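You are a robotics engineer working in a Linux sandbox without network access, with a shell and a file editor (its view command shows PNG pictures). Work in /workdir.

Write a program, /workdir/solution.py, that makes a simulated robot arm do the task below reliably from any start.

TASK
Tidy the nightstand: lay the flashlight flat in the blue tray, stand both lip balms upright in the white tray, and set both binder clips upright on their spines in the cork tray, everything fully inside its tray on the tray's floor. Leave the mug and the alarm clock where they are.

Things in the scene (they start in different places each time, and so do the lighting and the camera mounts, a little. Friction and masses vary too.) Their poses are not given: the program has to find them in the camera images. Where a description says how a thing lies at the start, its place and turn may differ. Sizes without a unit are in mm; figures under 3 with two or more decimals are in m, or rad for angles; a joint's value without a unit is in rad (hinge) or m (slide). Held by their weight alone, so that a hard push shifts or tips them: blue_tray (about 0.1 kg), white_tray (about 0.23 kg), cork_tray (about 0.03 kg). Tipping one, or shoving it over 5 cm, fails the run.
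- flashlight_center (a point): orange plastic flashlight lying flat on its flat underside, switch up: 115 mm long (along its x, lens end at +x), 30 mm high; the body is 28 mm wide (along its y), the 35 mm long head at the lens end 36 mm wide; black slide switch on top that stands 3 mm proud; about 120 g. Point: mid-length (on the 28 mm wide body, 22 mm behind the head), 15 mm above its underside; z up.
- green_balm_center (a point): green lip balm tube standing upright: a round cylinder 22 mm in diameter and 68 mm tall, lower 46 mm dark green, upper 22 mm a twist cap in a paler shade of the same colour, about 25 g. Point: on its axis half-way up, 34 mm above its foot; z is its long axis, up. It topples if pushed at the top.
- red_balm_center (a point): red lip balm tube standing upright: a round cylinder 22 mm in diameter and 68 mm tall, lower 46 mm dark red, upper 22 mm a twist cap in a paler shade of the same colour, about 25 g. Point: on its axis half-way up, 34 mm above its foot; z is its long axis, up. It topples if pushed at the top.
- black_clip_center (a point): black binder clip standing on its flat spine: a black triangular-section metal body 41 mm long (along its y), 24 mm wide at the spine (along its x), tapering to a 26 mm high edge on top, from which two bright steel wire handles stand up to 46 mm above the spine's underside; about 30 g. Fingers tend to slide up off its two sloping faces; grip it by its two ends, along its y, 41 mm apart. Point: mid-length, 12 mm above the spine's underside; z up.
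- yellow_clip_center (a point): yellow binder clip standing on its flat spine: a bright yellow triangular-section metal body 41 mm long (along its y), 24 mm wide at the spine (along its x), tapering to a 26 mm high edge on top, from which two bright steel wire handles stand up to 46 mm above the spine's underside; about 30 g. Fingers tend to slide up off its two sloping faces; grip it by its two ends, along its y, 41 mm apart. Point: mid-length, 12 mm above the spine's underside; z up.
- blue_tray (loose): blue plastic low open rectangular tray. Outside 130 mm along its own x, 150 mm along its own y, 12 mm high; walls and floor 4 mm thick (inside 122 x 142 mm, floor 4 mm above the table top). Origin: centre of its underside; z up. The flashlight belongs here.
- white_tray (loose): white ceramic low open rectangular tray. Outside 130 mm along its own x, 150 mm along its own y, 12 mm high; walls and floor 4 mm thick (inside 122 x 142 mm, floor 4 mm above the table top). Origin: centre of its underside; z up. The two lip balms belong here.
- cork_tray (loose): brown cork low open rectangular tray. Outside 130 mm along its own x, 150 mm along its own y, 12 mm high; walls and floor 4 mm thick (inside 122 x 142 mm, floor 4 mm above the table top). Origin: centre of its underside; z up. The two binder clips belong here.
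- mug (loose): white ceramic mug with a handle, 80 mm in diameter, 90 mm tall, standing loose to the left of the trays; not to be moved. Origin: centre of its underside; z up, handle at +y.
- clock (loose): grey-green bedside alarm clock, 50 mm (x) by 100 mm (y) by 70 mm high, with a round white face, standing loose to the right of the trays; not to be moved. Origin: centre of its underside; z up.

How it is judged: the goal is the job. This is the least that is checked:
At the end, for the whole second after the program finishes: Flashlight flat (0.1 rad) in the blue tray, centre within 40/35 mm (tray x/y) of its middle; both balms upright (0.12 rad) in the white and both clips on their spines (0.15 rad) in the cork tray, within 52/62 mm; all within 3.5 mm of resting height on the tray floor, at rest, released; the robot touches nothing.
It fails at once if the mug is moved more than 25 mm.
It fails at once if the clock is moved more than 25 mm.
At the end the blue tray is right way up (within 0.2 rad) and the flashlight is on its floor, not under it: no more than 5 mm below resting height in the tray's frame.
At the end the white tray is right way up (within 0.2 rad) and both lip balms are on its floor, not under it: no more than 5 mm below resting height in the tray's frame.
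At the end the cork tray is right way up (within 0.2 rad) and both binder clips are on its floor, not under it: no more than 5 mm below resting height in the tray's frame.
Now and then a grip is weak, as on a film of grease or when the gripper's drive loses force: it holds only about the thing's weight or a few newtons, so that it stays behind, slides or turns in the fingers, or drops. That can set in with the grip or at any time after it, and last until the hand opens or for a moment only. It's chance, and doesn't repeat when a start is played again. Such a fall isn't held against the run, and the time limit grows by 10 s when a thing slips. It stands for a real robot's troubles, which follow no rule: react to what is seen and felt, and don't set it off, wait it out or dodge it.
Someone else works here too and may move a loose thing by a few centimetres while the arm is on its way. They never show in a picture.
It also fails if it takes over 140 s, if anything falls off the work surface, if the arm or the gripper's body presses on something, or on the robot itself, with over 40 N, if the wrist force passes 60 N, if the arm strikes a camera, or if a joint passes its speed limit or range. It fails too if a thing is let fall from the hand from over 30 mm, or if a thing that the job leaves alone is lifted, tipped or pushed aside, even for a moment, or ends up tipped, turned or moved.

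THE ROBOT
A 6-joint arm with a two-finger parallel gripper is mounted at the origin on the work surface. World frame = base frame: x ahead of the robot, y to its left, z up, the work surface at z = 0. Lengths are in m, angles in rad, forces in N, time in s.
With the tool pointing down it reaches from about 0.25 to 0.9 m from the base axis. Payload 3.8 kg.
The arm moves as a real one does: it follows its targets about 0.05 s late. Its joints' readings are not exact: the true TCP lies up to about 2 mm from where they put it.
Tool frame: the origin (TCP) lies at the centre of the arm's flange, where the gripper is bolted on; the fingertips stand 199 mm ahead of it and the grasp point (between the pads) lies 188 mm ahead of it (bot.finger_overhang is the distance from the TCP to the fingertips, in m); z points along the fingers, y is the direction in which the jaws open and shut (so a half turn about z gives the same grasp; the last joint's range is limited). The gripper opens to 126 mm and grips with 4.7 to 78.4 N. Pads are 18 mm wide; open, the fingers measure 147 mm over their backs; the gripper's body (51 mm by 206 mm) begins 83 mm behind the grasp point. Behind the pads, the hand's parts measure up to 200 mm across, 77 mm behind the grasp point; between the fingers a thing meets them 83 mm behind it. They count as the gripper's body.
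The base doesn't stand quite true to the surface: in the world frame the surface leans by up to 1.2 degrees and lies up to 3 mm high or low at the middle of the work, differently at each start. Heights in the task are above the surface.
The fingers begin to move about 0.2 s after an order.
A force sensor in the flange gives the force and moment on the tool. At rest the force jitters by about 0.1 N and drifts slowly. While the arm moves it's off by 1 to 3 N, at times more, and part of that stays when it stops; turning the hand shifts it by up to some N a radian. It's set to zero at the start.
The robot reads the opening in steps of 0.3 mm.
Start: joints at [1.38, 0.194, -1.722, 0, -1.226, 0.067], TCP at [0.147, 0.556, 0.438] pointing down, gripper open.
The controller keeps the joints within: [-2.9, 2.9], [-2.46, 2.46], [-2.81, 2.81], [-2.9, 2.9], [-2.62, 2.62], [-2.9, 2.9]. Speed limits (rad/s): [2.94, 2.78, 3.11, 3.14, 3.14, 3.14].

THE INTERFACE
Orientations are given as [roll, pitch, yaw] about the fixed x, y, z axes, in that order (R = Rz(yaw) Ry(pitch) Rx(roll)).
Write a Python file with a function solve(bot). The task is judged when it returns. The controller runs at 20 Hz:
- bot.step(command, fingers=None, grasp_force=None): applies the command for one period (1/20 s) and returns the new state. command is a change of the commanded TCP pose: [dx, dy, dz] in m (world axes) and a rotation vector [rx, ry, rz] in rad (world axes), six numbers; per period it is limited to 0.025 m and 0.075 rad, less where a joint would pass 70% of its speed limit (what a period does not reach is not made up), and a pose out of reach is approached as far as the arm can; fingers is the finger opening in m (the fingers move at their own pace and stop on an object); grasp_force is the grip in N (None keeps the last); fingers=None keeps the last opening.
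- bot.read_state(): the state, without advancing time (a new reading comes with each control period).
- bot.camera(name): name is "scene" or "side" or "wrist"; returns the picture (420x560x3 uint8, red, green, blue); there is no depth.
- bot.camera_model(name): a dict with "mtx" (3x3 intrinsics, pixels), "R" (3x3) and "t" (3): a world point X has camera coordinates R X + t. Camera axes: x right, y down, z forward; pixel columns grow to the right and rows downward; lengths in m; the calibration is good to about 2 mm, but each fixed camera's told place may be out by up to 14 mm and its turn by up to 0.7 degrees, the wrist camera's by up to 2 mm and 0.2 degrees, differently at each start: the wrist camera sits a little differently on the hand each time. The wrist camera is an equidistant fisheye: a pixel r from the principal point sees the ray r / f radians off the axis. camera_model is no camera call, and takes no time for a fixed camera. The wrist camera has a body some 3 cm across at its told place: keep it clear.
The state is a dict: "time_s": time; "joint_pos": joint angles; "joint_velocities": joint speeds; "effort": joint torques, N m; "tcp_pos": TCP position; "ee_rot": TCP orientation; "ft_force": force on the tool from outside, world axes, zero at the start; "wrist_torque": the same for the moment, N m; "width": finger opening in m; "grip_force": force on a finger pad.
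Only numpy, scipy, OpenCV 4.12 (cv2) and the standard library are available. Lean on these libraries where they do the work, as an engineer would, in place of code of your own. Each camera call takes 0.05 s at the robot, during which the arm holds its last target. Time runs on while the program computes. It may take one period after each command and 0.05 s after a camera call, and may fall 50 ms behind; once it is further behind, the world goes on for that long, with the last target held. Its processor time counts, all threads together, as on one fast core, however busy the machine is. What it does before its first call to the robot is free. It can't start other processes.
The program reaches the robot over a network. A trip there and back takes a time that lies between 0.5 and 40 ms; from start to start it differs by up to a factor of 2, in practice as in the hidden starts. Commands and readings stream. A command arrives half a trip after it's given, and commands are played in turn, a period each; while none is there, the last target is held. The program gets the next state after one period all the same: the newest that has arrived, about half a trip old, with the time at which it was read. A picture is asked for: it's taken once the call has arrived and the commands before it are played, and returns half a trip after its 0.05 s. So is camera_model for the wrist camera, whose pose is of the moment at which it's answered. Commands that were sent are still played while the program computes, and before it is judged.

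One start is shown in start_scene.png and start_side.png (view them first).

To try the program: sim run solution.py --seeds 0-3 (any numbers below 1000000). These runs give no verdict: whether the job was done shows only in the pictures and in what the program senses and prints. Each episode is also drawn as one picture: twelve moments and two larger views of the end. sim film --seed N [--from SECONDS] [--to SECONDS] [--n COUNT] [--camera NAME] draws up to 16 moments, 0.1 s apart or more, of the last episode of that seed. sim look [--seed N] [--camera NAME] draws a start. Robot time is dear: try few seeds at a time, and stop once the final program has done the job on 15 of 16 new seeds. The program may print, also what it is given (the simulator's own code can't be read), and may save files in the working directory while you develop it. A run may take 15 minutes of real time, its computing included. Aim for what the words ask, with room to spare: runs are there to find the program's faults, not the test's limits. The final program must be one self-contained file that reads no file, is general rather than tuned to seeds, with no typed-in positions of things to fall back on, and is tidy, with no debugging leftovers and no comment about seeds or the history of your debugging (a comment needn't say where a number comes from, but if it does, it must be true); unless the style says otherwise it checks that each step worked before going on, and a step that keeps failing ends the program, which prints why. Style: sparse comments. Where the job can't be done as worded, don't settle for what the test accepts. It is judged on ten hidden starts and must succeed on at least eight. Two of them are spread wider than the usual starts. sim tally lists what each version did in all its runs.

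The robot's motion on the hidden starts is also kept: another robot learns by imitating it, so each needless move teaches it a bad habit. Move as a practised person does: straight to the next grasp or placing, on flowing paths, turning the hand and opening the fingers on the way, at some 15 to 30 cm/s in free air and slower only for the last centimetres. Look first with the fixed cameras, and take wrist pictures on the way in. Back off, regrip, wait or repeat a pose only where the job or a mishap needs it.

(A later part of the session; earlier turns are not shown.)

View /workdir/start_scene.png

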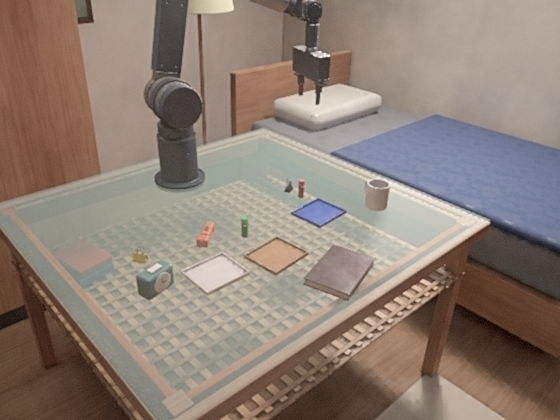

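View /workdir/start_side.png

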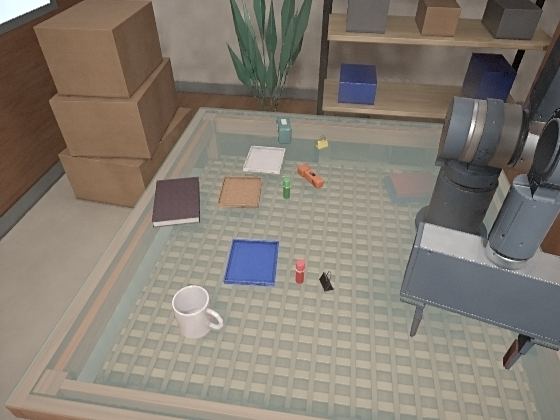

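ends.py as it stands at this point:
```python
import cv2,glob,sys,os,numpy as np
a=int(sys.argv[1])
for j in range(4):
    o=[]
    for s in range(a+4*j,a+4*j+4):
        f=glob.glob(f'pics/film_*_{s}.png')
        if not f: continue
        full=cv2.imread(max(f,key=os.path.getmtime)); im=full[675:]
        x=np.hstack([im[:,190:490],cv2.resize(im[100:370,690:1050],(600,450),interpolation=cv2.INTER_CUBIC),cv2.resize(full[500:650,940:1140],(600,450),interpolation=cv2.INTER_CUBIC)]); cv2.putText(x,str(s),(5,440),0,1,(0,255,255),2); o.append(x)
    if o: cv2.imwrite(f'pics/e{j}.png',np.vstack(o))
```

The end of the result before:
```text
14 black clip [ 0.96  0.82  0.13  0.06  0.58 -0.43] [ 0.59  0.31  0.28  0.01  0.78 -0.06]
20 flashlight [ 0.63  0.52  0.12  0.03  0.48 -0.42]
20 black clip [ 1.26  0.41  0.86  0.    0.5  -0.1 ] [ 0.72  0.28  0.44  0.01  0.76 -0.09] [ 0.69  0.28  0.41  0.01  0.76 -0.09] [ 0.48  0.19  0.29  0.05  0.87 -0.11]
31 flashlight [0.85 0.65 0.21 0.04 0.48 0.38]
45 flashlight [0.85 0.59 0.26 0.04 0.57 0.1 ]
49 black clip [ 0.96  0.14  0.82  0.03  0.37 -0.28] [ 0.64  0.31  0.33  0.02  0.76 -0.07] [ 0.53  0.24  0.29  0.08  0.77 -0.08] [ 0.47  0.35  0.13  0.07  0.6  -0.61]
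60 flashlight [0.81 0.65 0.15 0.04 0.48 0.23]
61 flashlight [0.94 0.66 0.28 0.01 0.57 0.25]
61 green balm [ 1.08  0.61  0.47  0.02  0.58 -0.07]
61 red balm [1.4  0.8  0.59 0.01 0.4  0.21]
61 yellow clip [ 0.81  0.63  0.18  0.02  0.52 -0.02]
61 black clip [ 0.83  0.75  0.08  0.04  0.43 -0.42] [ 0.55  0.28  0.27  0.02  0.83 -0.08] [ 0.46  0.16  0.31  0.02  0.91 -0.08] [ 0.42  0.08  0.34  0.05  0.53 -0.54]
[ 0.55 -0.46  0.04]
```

```bash
cd /workdir && for a in 300-303 304-307; do sim run solution.py --seeds $a | sed 's/(forces.*limit)//' | grep -v -E "drawn|printed"; done; python3 ends.py 300
```

View /workdir/pics/e0.png

View /workdir/pics/e1.png

```text
seed 300: ran (33.72 s, 0.17 s of it while the program computed)
  peaks : {'wrist_N': 16.95, 'joint_speed': 0.38}; upsets: ['flashlight was moved 15 mm at 4.7 s']
    Done: everything was seen in its tray.
seed 301: ran (31.43 s, 0.41 s of it while the program computed)
  peaks : {'wrist_N': 24.33, 'joint_speed': 0.32}; upsets: ['flashlight was moved 23 mm at 1.3 s']
    Done: everything was seen in its tray.
seed 302: ran (35.74 s, 0.17 s of it while the program computed)
  peaks : {'wrist_N': 29.81, 'joint_speed': 0.37}; upsets: ['flashlight was moved 35 mm at 8.0 s']
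    Done: everything was seen in its tray.
seed 303: ran (35.28 s, 0.47 s of it while the program computed)
  peaks : {'wrist_N': 17.39, 'joint_speed': 0.43}
    Done: everything was seen in its tray.
4 run
seed 304: ran (34.98 s, 0.34 s of it while the program computed)
  peaks : {'wrist_N': 27.67, 'joint_speed': 0.42}
    Done: everything was seen in its tray.
seed 305: ran (32.77 s, 0.28 s of it while the program computed)
  peaks : {'wrist_N': 26.31, 'joint_speed': 0.44}; upsets: ['flashlight was moved 32 mm at 1.2 s']
    Done: everything was seen in its tray.
seed 306: ran (36.66 s, 0.56 s of it while the program computed)
  peaks : {'wrist_N': 26.17, 'joint_speed': 0.44}; upsets: ['flashlight was moved 31 mm at 10.1 s']
    Done: everything was seen in its tray.
seed 307: ran (32.85 s, 0.33 s of it while the program computed)
  peaks : {'wrist_N': 28.27, 'joint_speed': 0.35}
    Done: everything was seen in its tray.
4 run
```

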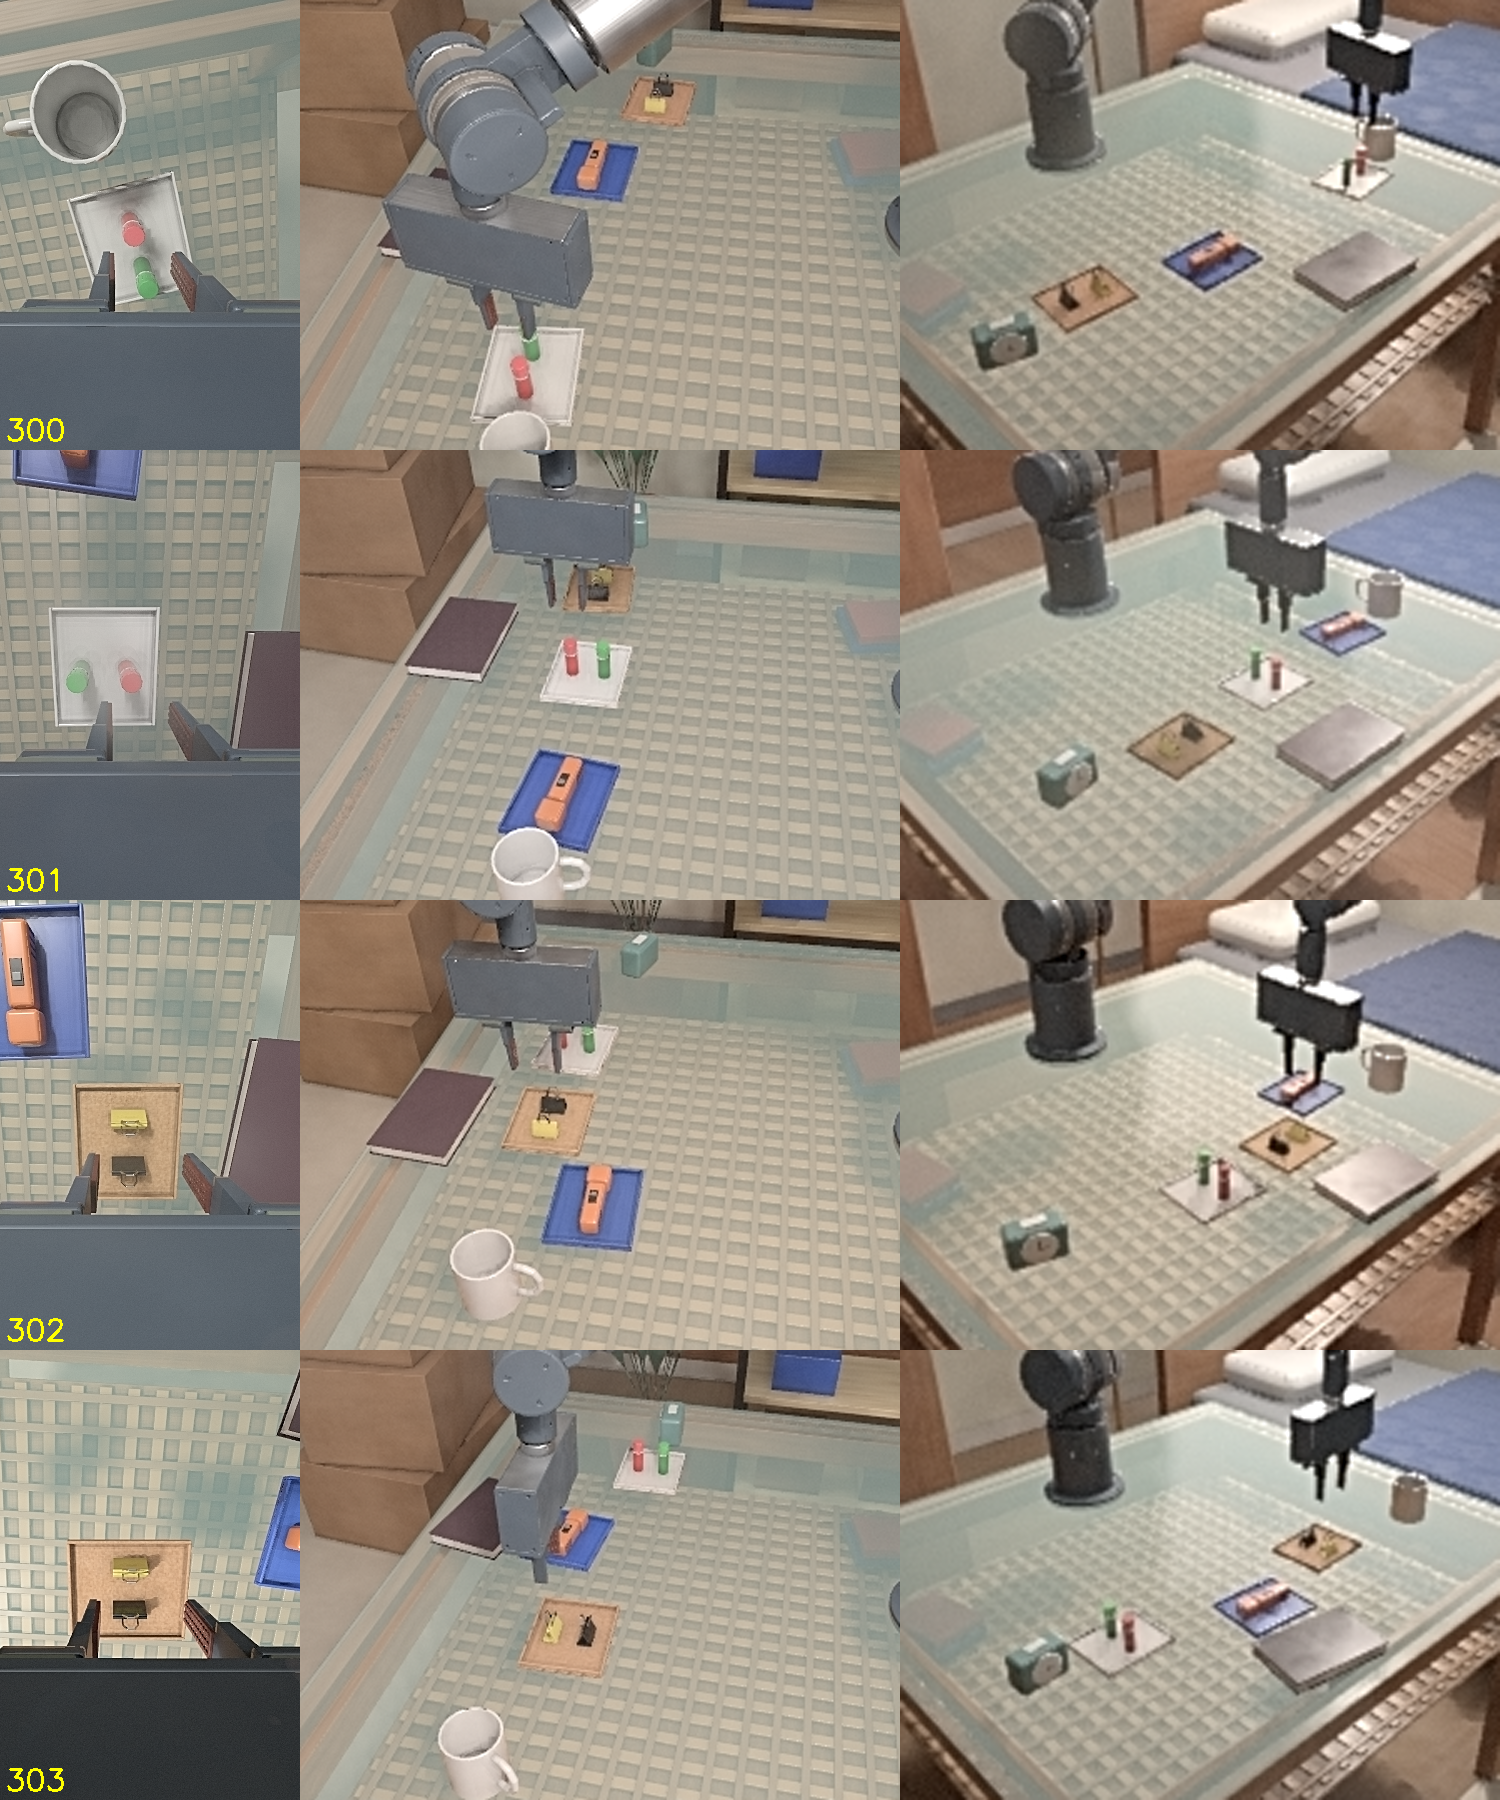

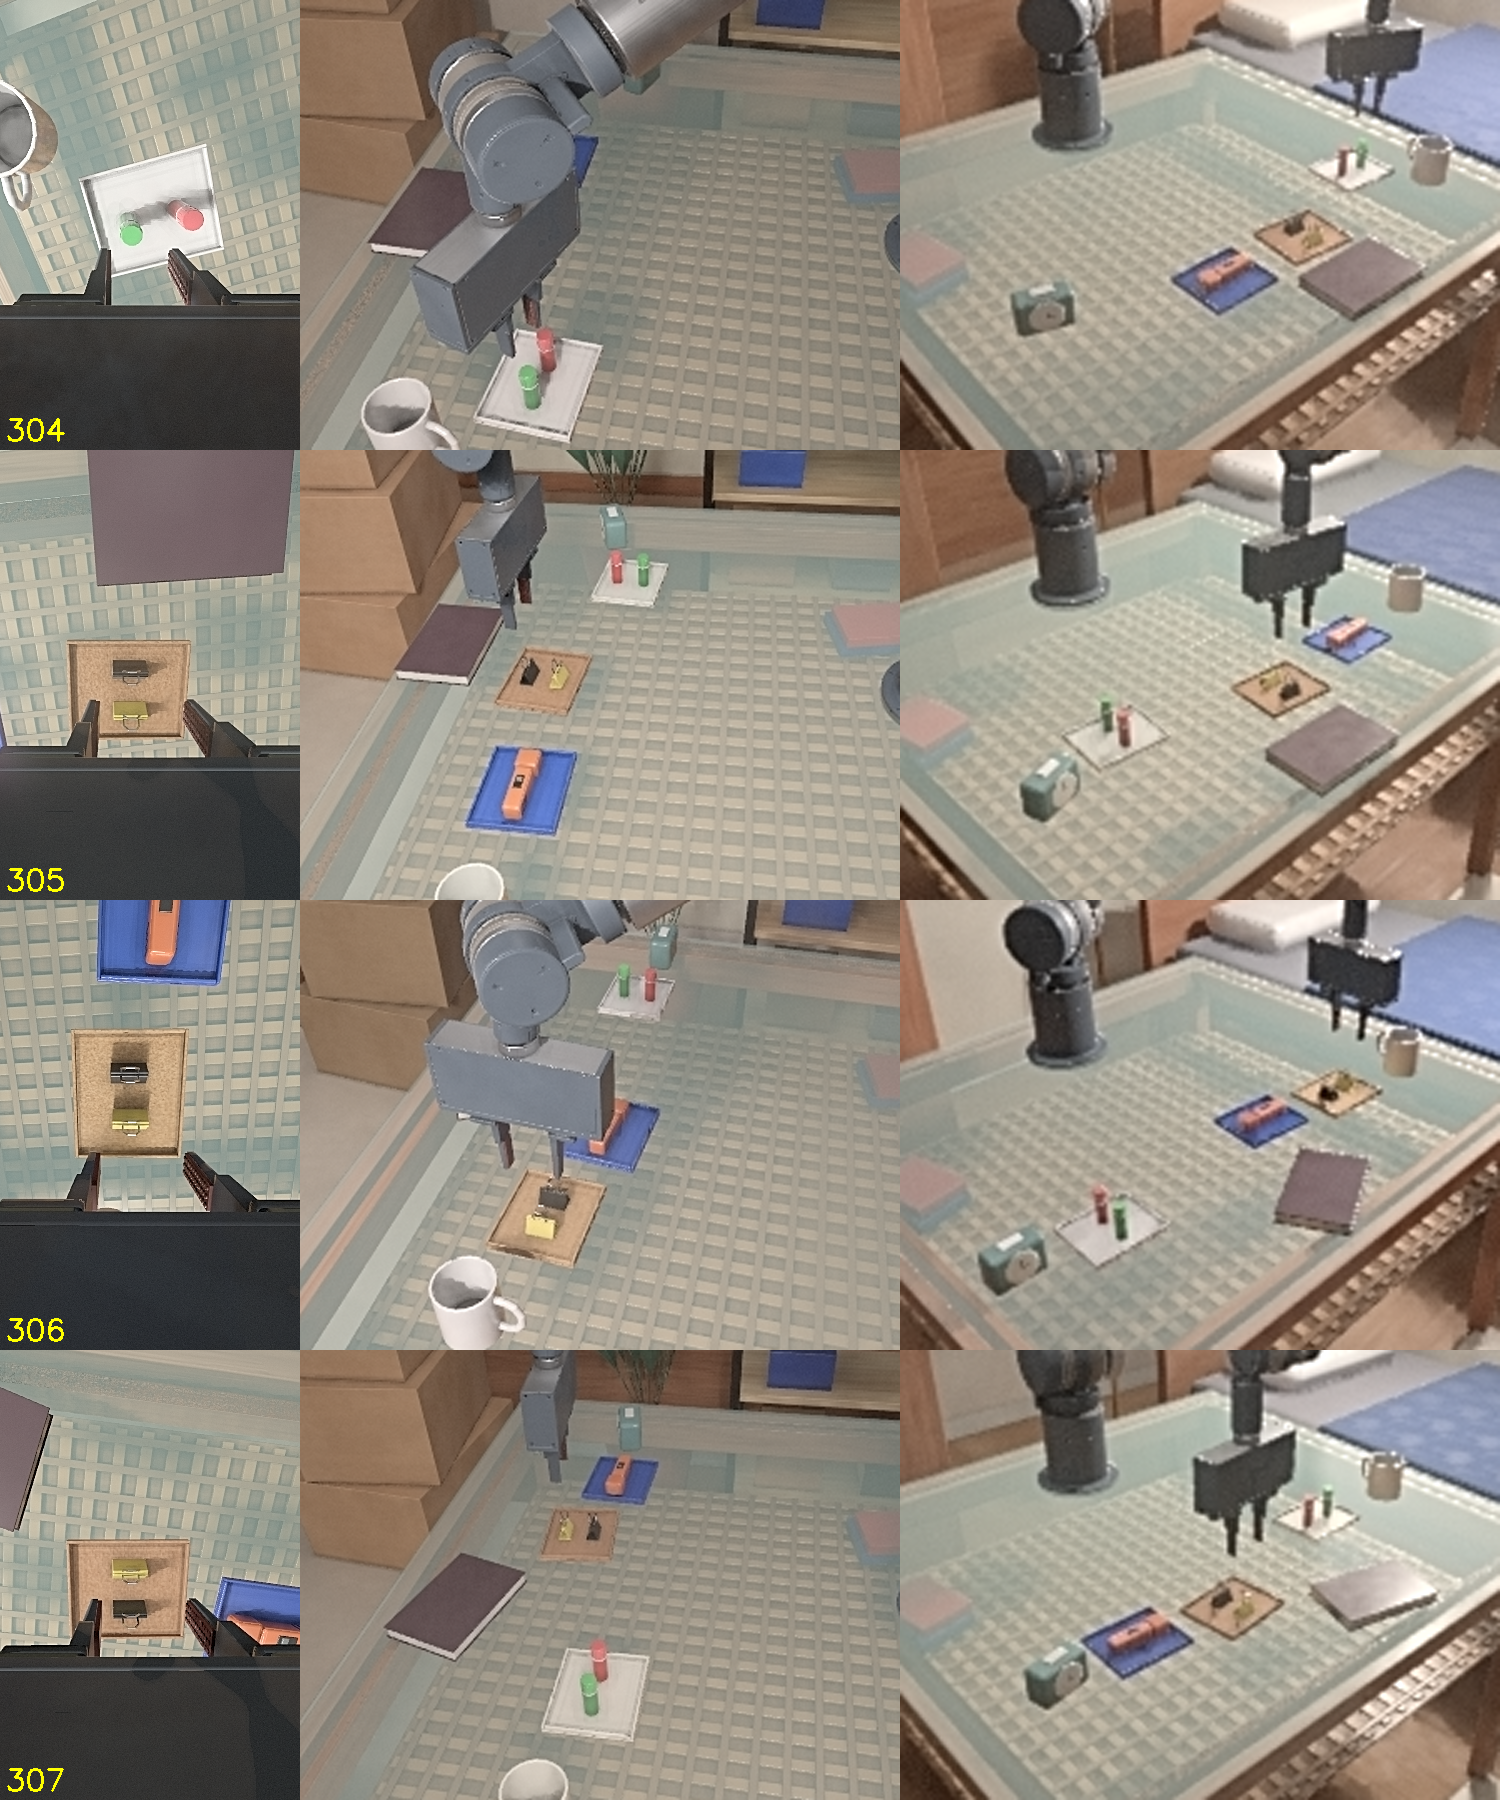

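```bash
cd /workdir && for a in 308-311 312-315; do sim run solution.py --seeds $a | sed 's/(forces.*limit)//' | grep -v -E "drawn|printed"; done; python3 ends.py 300
```

View /workdir/pics/e2.png

View /workdir/pics/e3.png

```text
seed 308: ran (34.22 s, 0.43 s of it while the program computed)
  peaks : {'wrist_N': 26.33, 'joint_speed': 0.3}; upsets: ['flashlight was moved 21 mm at 6.4 s']
    Done: everything was seen in its tray.
seed 309: ran (36.62 s, 0.3 s of it while the program computed)
  peaks : {'wrist_N': 18.54, 'joint_speed': 0.35}
    Done: everything was seen in its tray.
seed 310: ran (32.22 s, 0.44 s of it while the program computed)
  peaks : {'wrist_N': 20.96, 'joint_speed': 0.45}
    Done: everything was seen in its tray.
seed 311: ran (31.67 s, 0.39 s of it while the program computed)
  peaks : {'wrist_N': 19.05, 'joint_speed': 0.4}
    Done: everything was seen in its tray.
4 run
seed 312: ran (33.09 s, 0.32 s of it while the program computed)
  peaks : {'wrist_N': 20.6, 'joint_speed': 0.25}; upsets: ['flashlight was moved 31 mm at 13.2 s']
    Done: everything was seen in its tray.
seed 313: ran (33.99 s, 0.26 s of it while the program computed)
  peaks : {'wrist_N': 21.04, 'joint_speed': 0.37}; upsets: ['flashlight was moved 16 mm at 1.1 s']
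    Done: everything was seen in its tray.
seed 314: ran (33.52 s, 0.25 s of it while the program computed)
  peaks : {'wrist_N': 24.48, 'joint_speed': 0.46}; upsets: ['flashlight was moved 18 mm at 1.3 s']
    Done: everything was seen in its tray.
seed 315: ran (37.81 s, 0.41 s of it while the program computed)
  peaks : {'wrist_N': 28.47, 'joint_speed': 0.27}
    Trouble with the flashlight: it slipped.
    Done: everything was seen in its tray.
4 run
```

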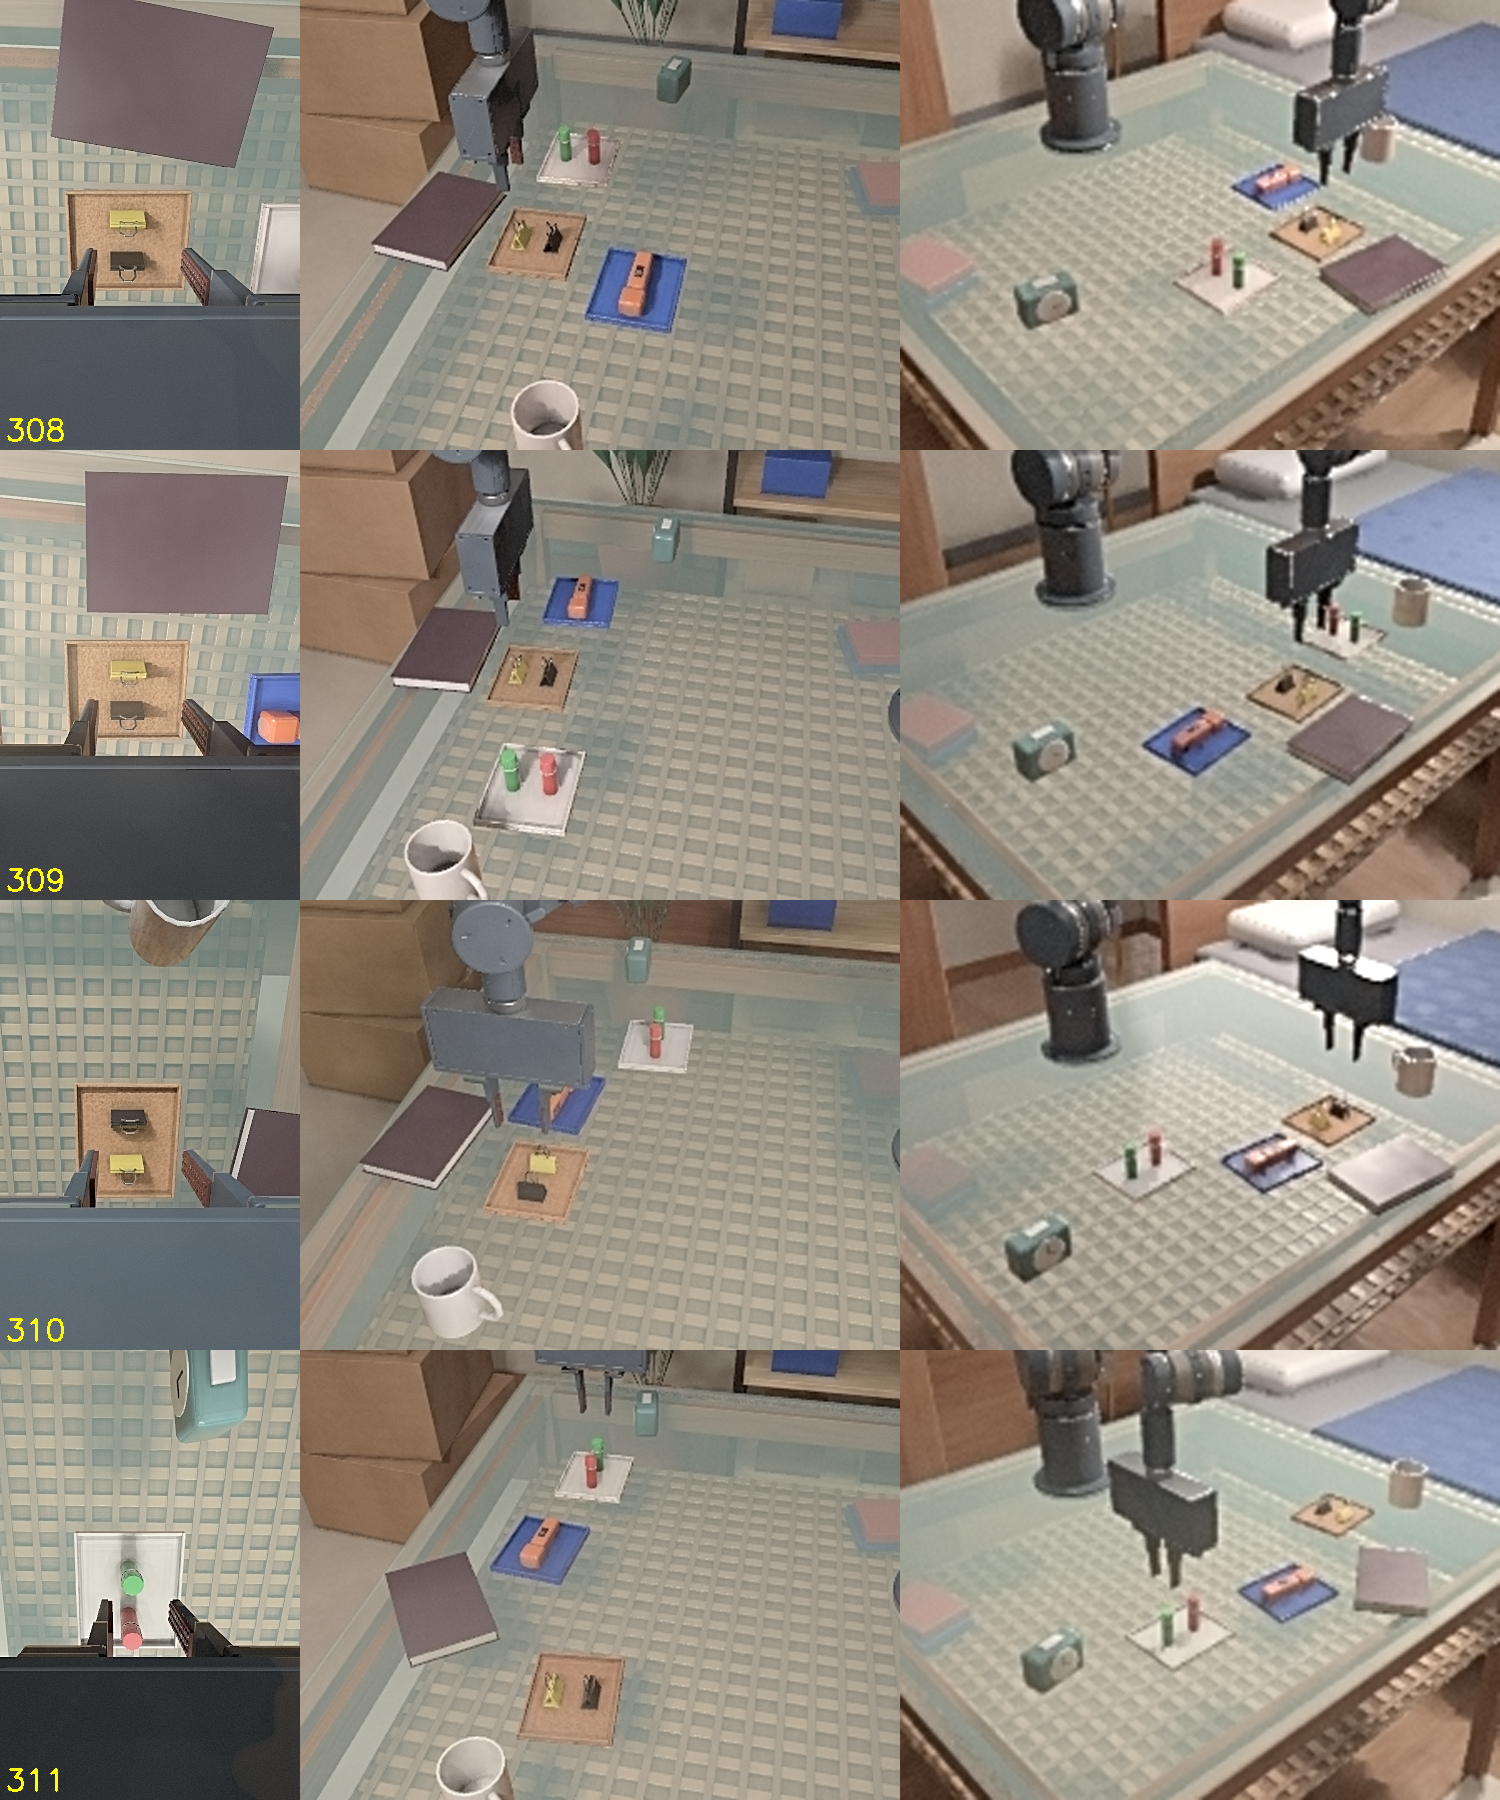

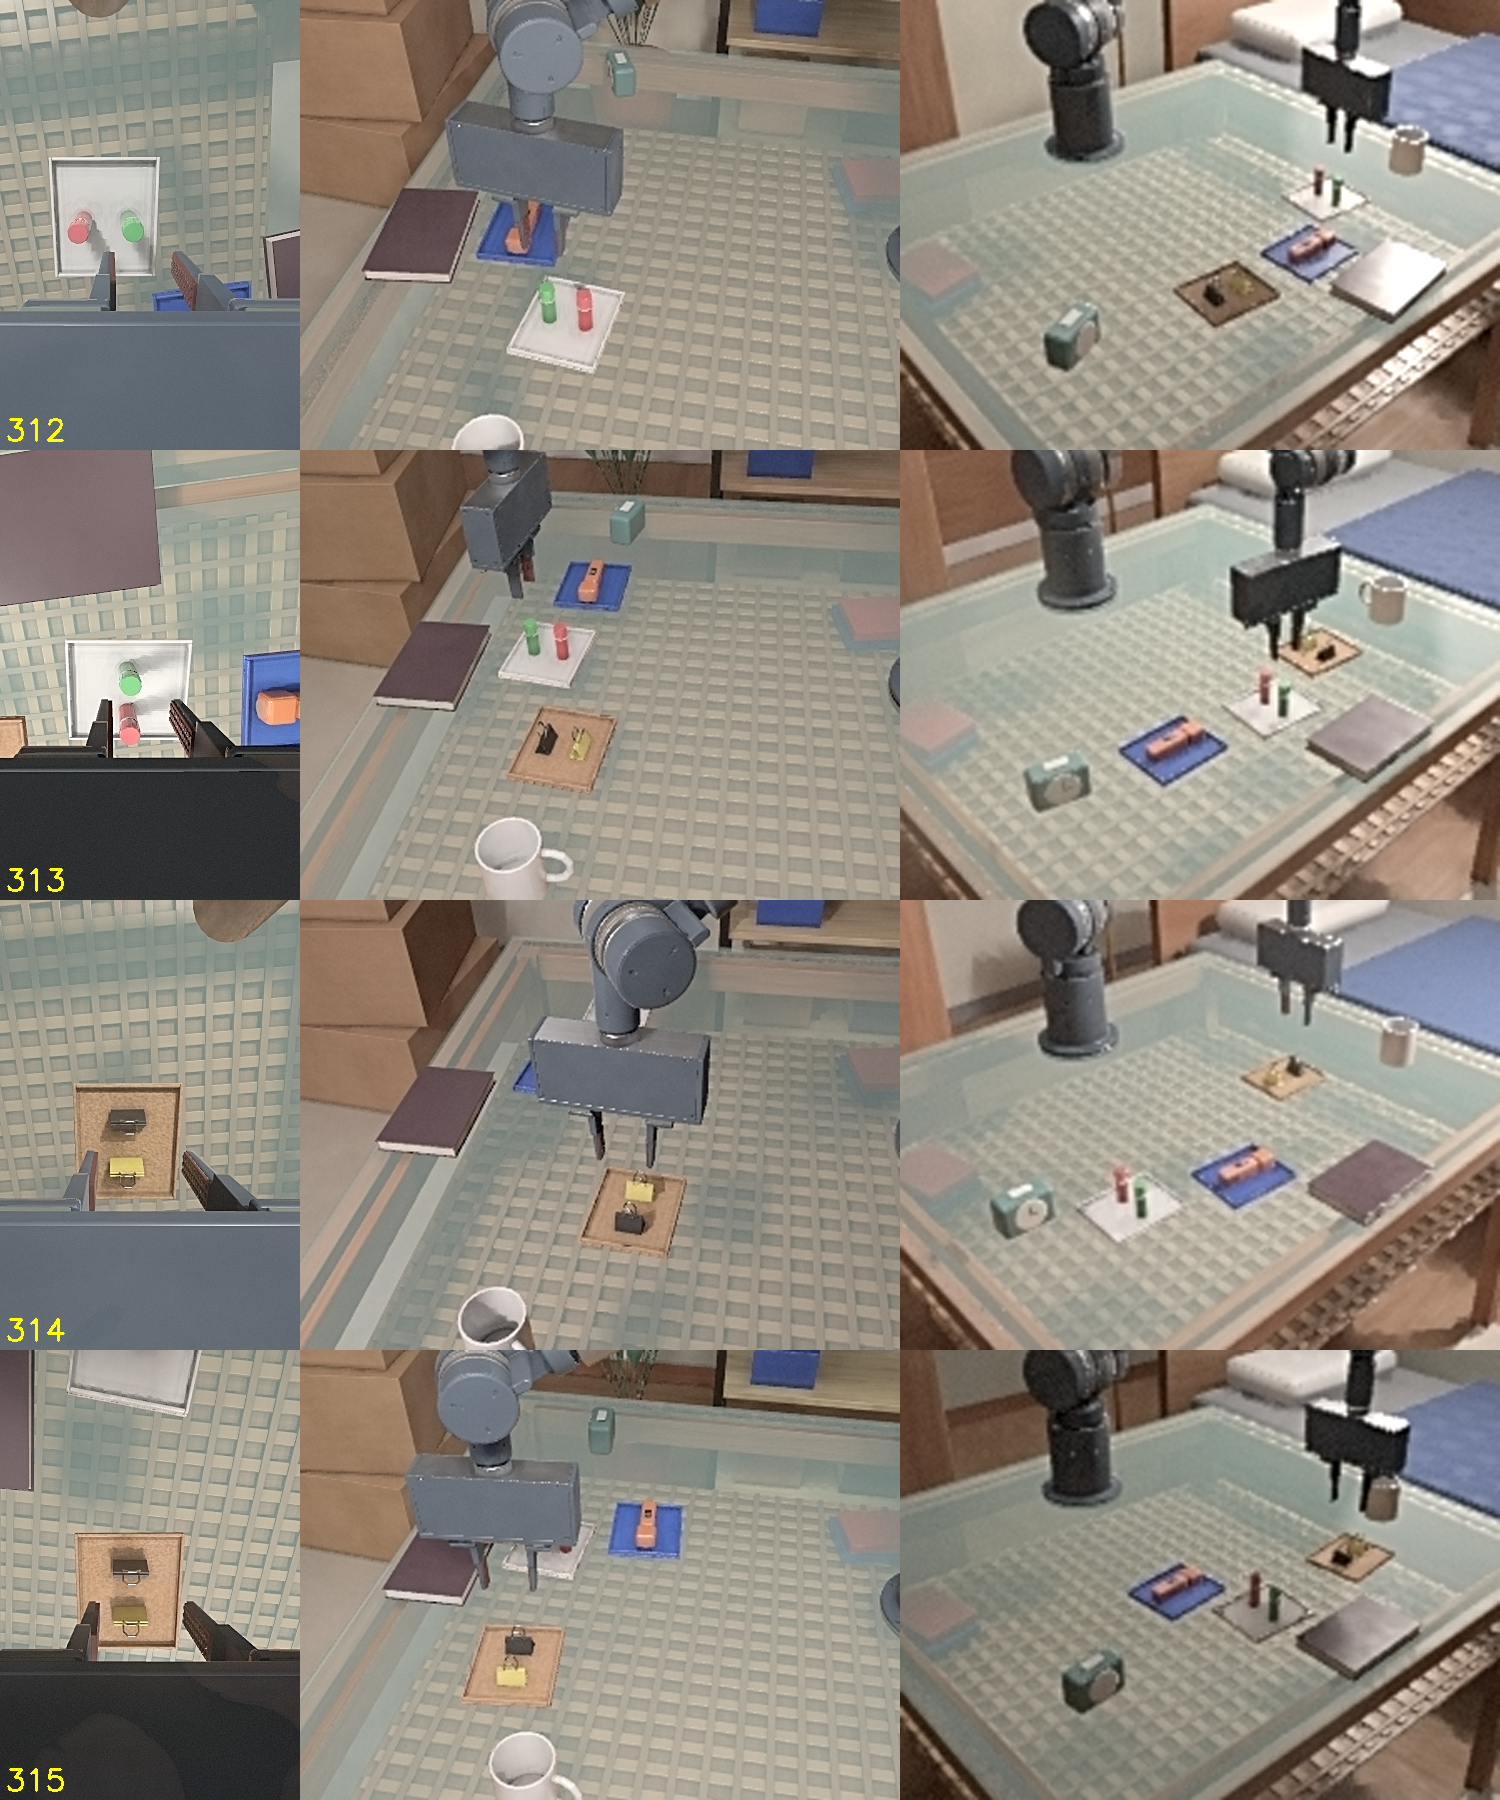

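```bash
cd /workdir && cmp solution.py data/v2.py && echo unchanged; grep -n -i -E "seed|debug|pickle|open\(|imwrite|todo:|print\(|^import|^from" solution.py; sim tally | tail -25 | cut -c1-260
```

```text
unchanged
6:from collections import namedtuple
7:from itertools import permutations, product
9:import cv2
10:import numpy as np
11:from scipy.spatial.transform import Rotation
1128:        for thing in todo:
1271:            print(f"The {thing.name} has shifted in the fingers.")
1339:        print(f"Trouble with the {thing.name}: {mishap}.")
1383:        print("Done: everything was seen in its tray.")
1385:        print("Stopped:", failure)
versions 1-16: 97 runs
version 17, dev.py: 1 runs, on seeds 9; peak wrist force 22 N, highest fall 106 mm, largest shift of a thing to be left alone 0 mm
version 18, dev.py: 1 runs, on seeds 9; peak wrist force 66 N, highest fall 78 mm, largest shift of a thing to be left alone 0 mm
version 19, dev.py: 1 runs, on seeds 11; peak wrist force 43 N, highest fall 31 mm, largest shift of a thing to be left alone 0 mm
version 20, dev.py: 1 runs, on seeds 12; peak wrist force 21 N, highest fall 77 mm, largest shift of a thing to be left alone 0 mm
version 21, dev.py: 1 runs, on seeds 9; peak wrist force 31 N, highest fall 82 mm, largest shift of a thing to be left alone 0 mm
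version 22, dev.py: 1 runs, on seeds 11; peak wrist force 25 N, highest fall 40 mm, largest shift of a thing to be left alone 0 mm
version 23, dev.py: 1 runs, on seeds 15; peak wrist force 25 N, highest fall 54 mm, largest shift of a thing to be left alone 0 mm
version 24, solution.py: 16 runs, on seeds 100-115; peak wrist force 32 N, highest fall 0 mm, largest shift of a thing to be left alone 0 mm
version 25, dev.py: 1 runs, on seeds 103; peak wrist force 28 N, highest fall 0 mm, largest shift of a thing to be left alone 0 mm
version 26, solution.py: 9 runs, on seeds 107,200-207; peak wrist force 30 N, highest fall 0 mm, largest shift of a thing to be left alone 0 mm
version 27, dev.py: 1 runs, on seeds 206; peak wrist force 30 N, highest fall 0 mm, largest shift of a thing to be left alone 0 mm
version 28, solution.py as it stands: 16 runs, on seeds 300-315; peak wrist force 30 N, highest fall 0 mm, largest shift of a thing to be left alone 0 mm
```

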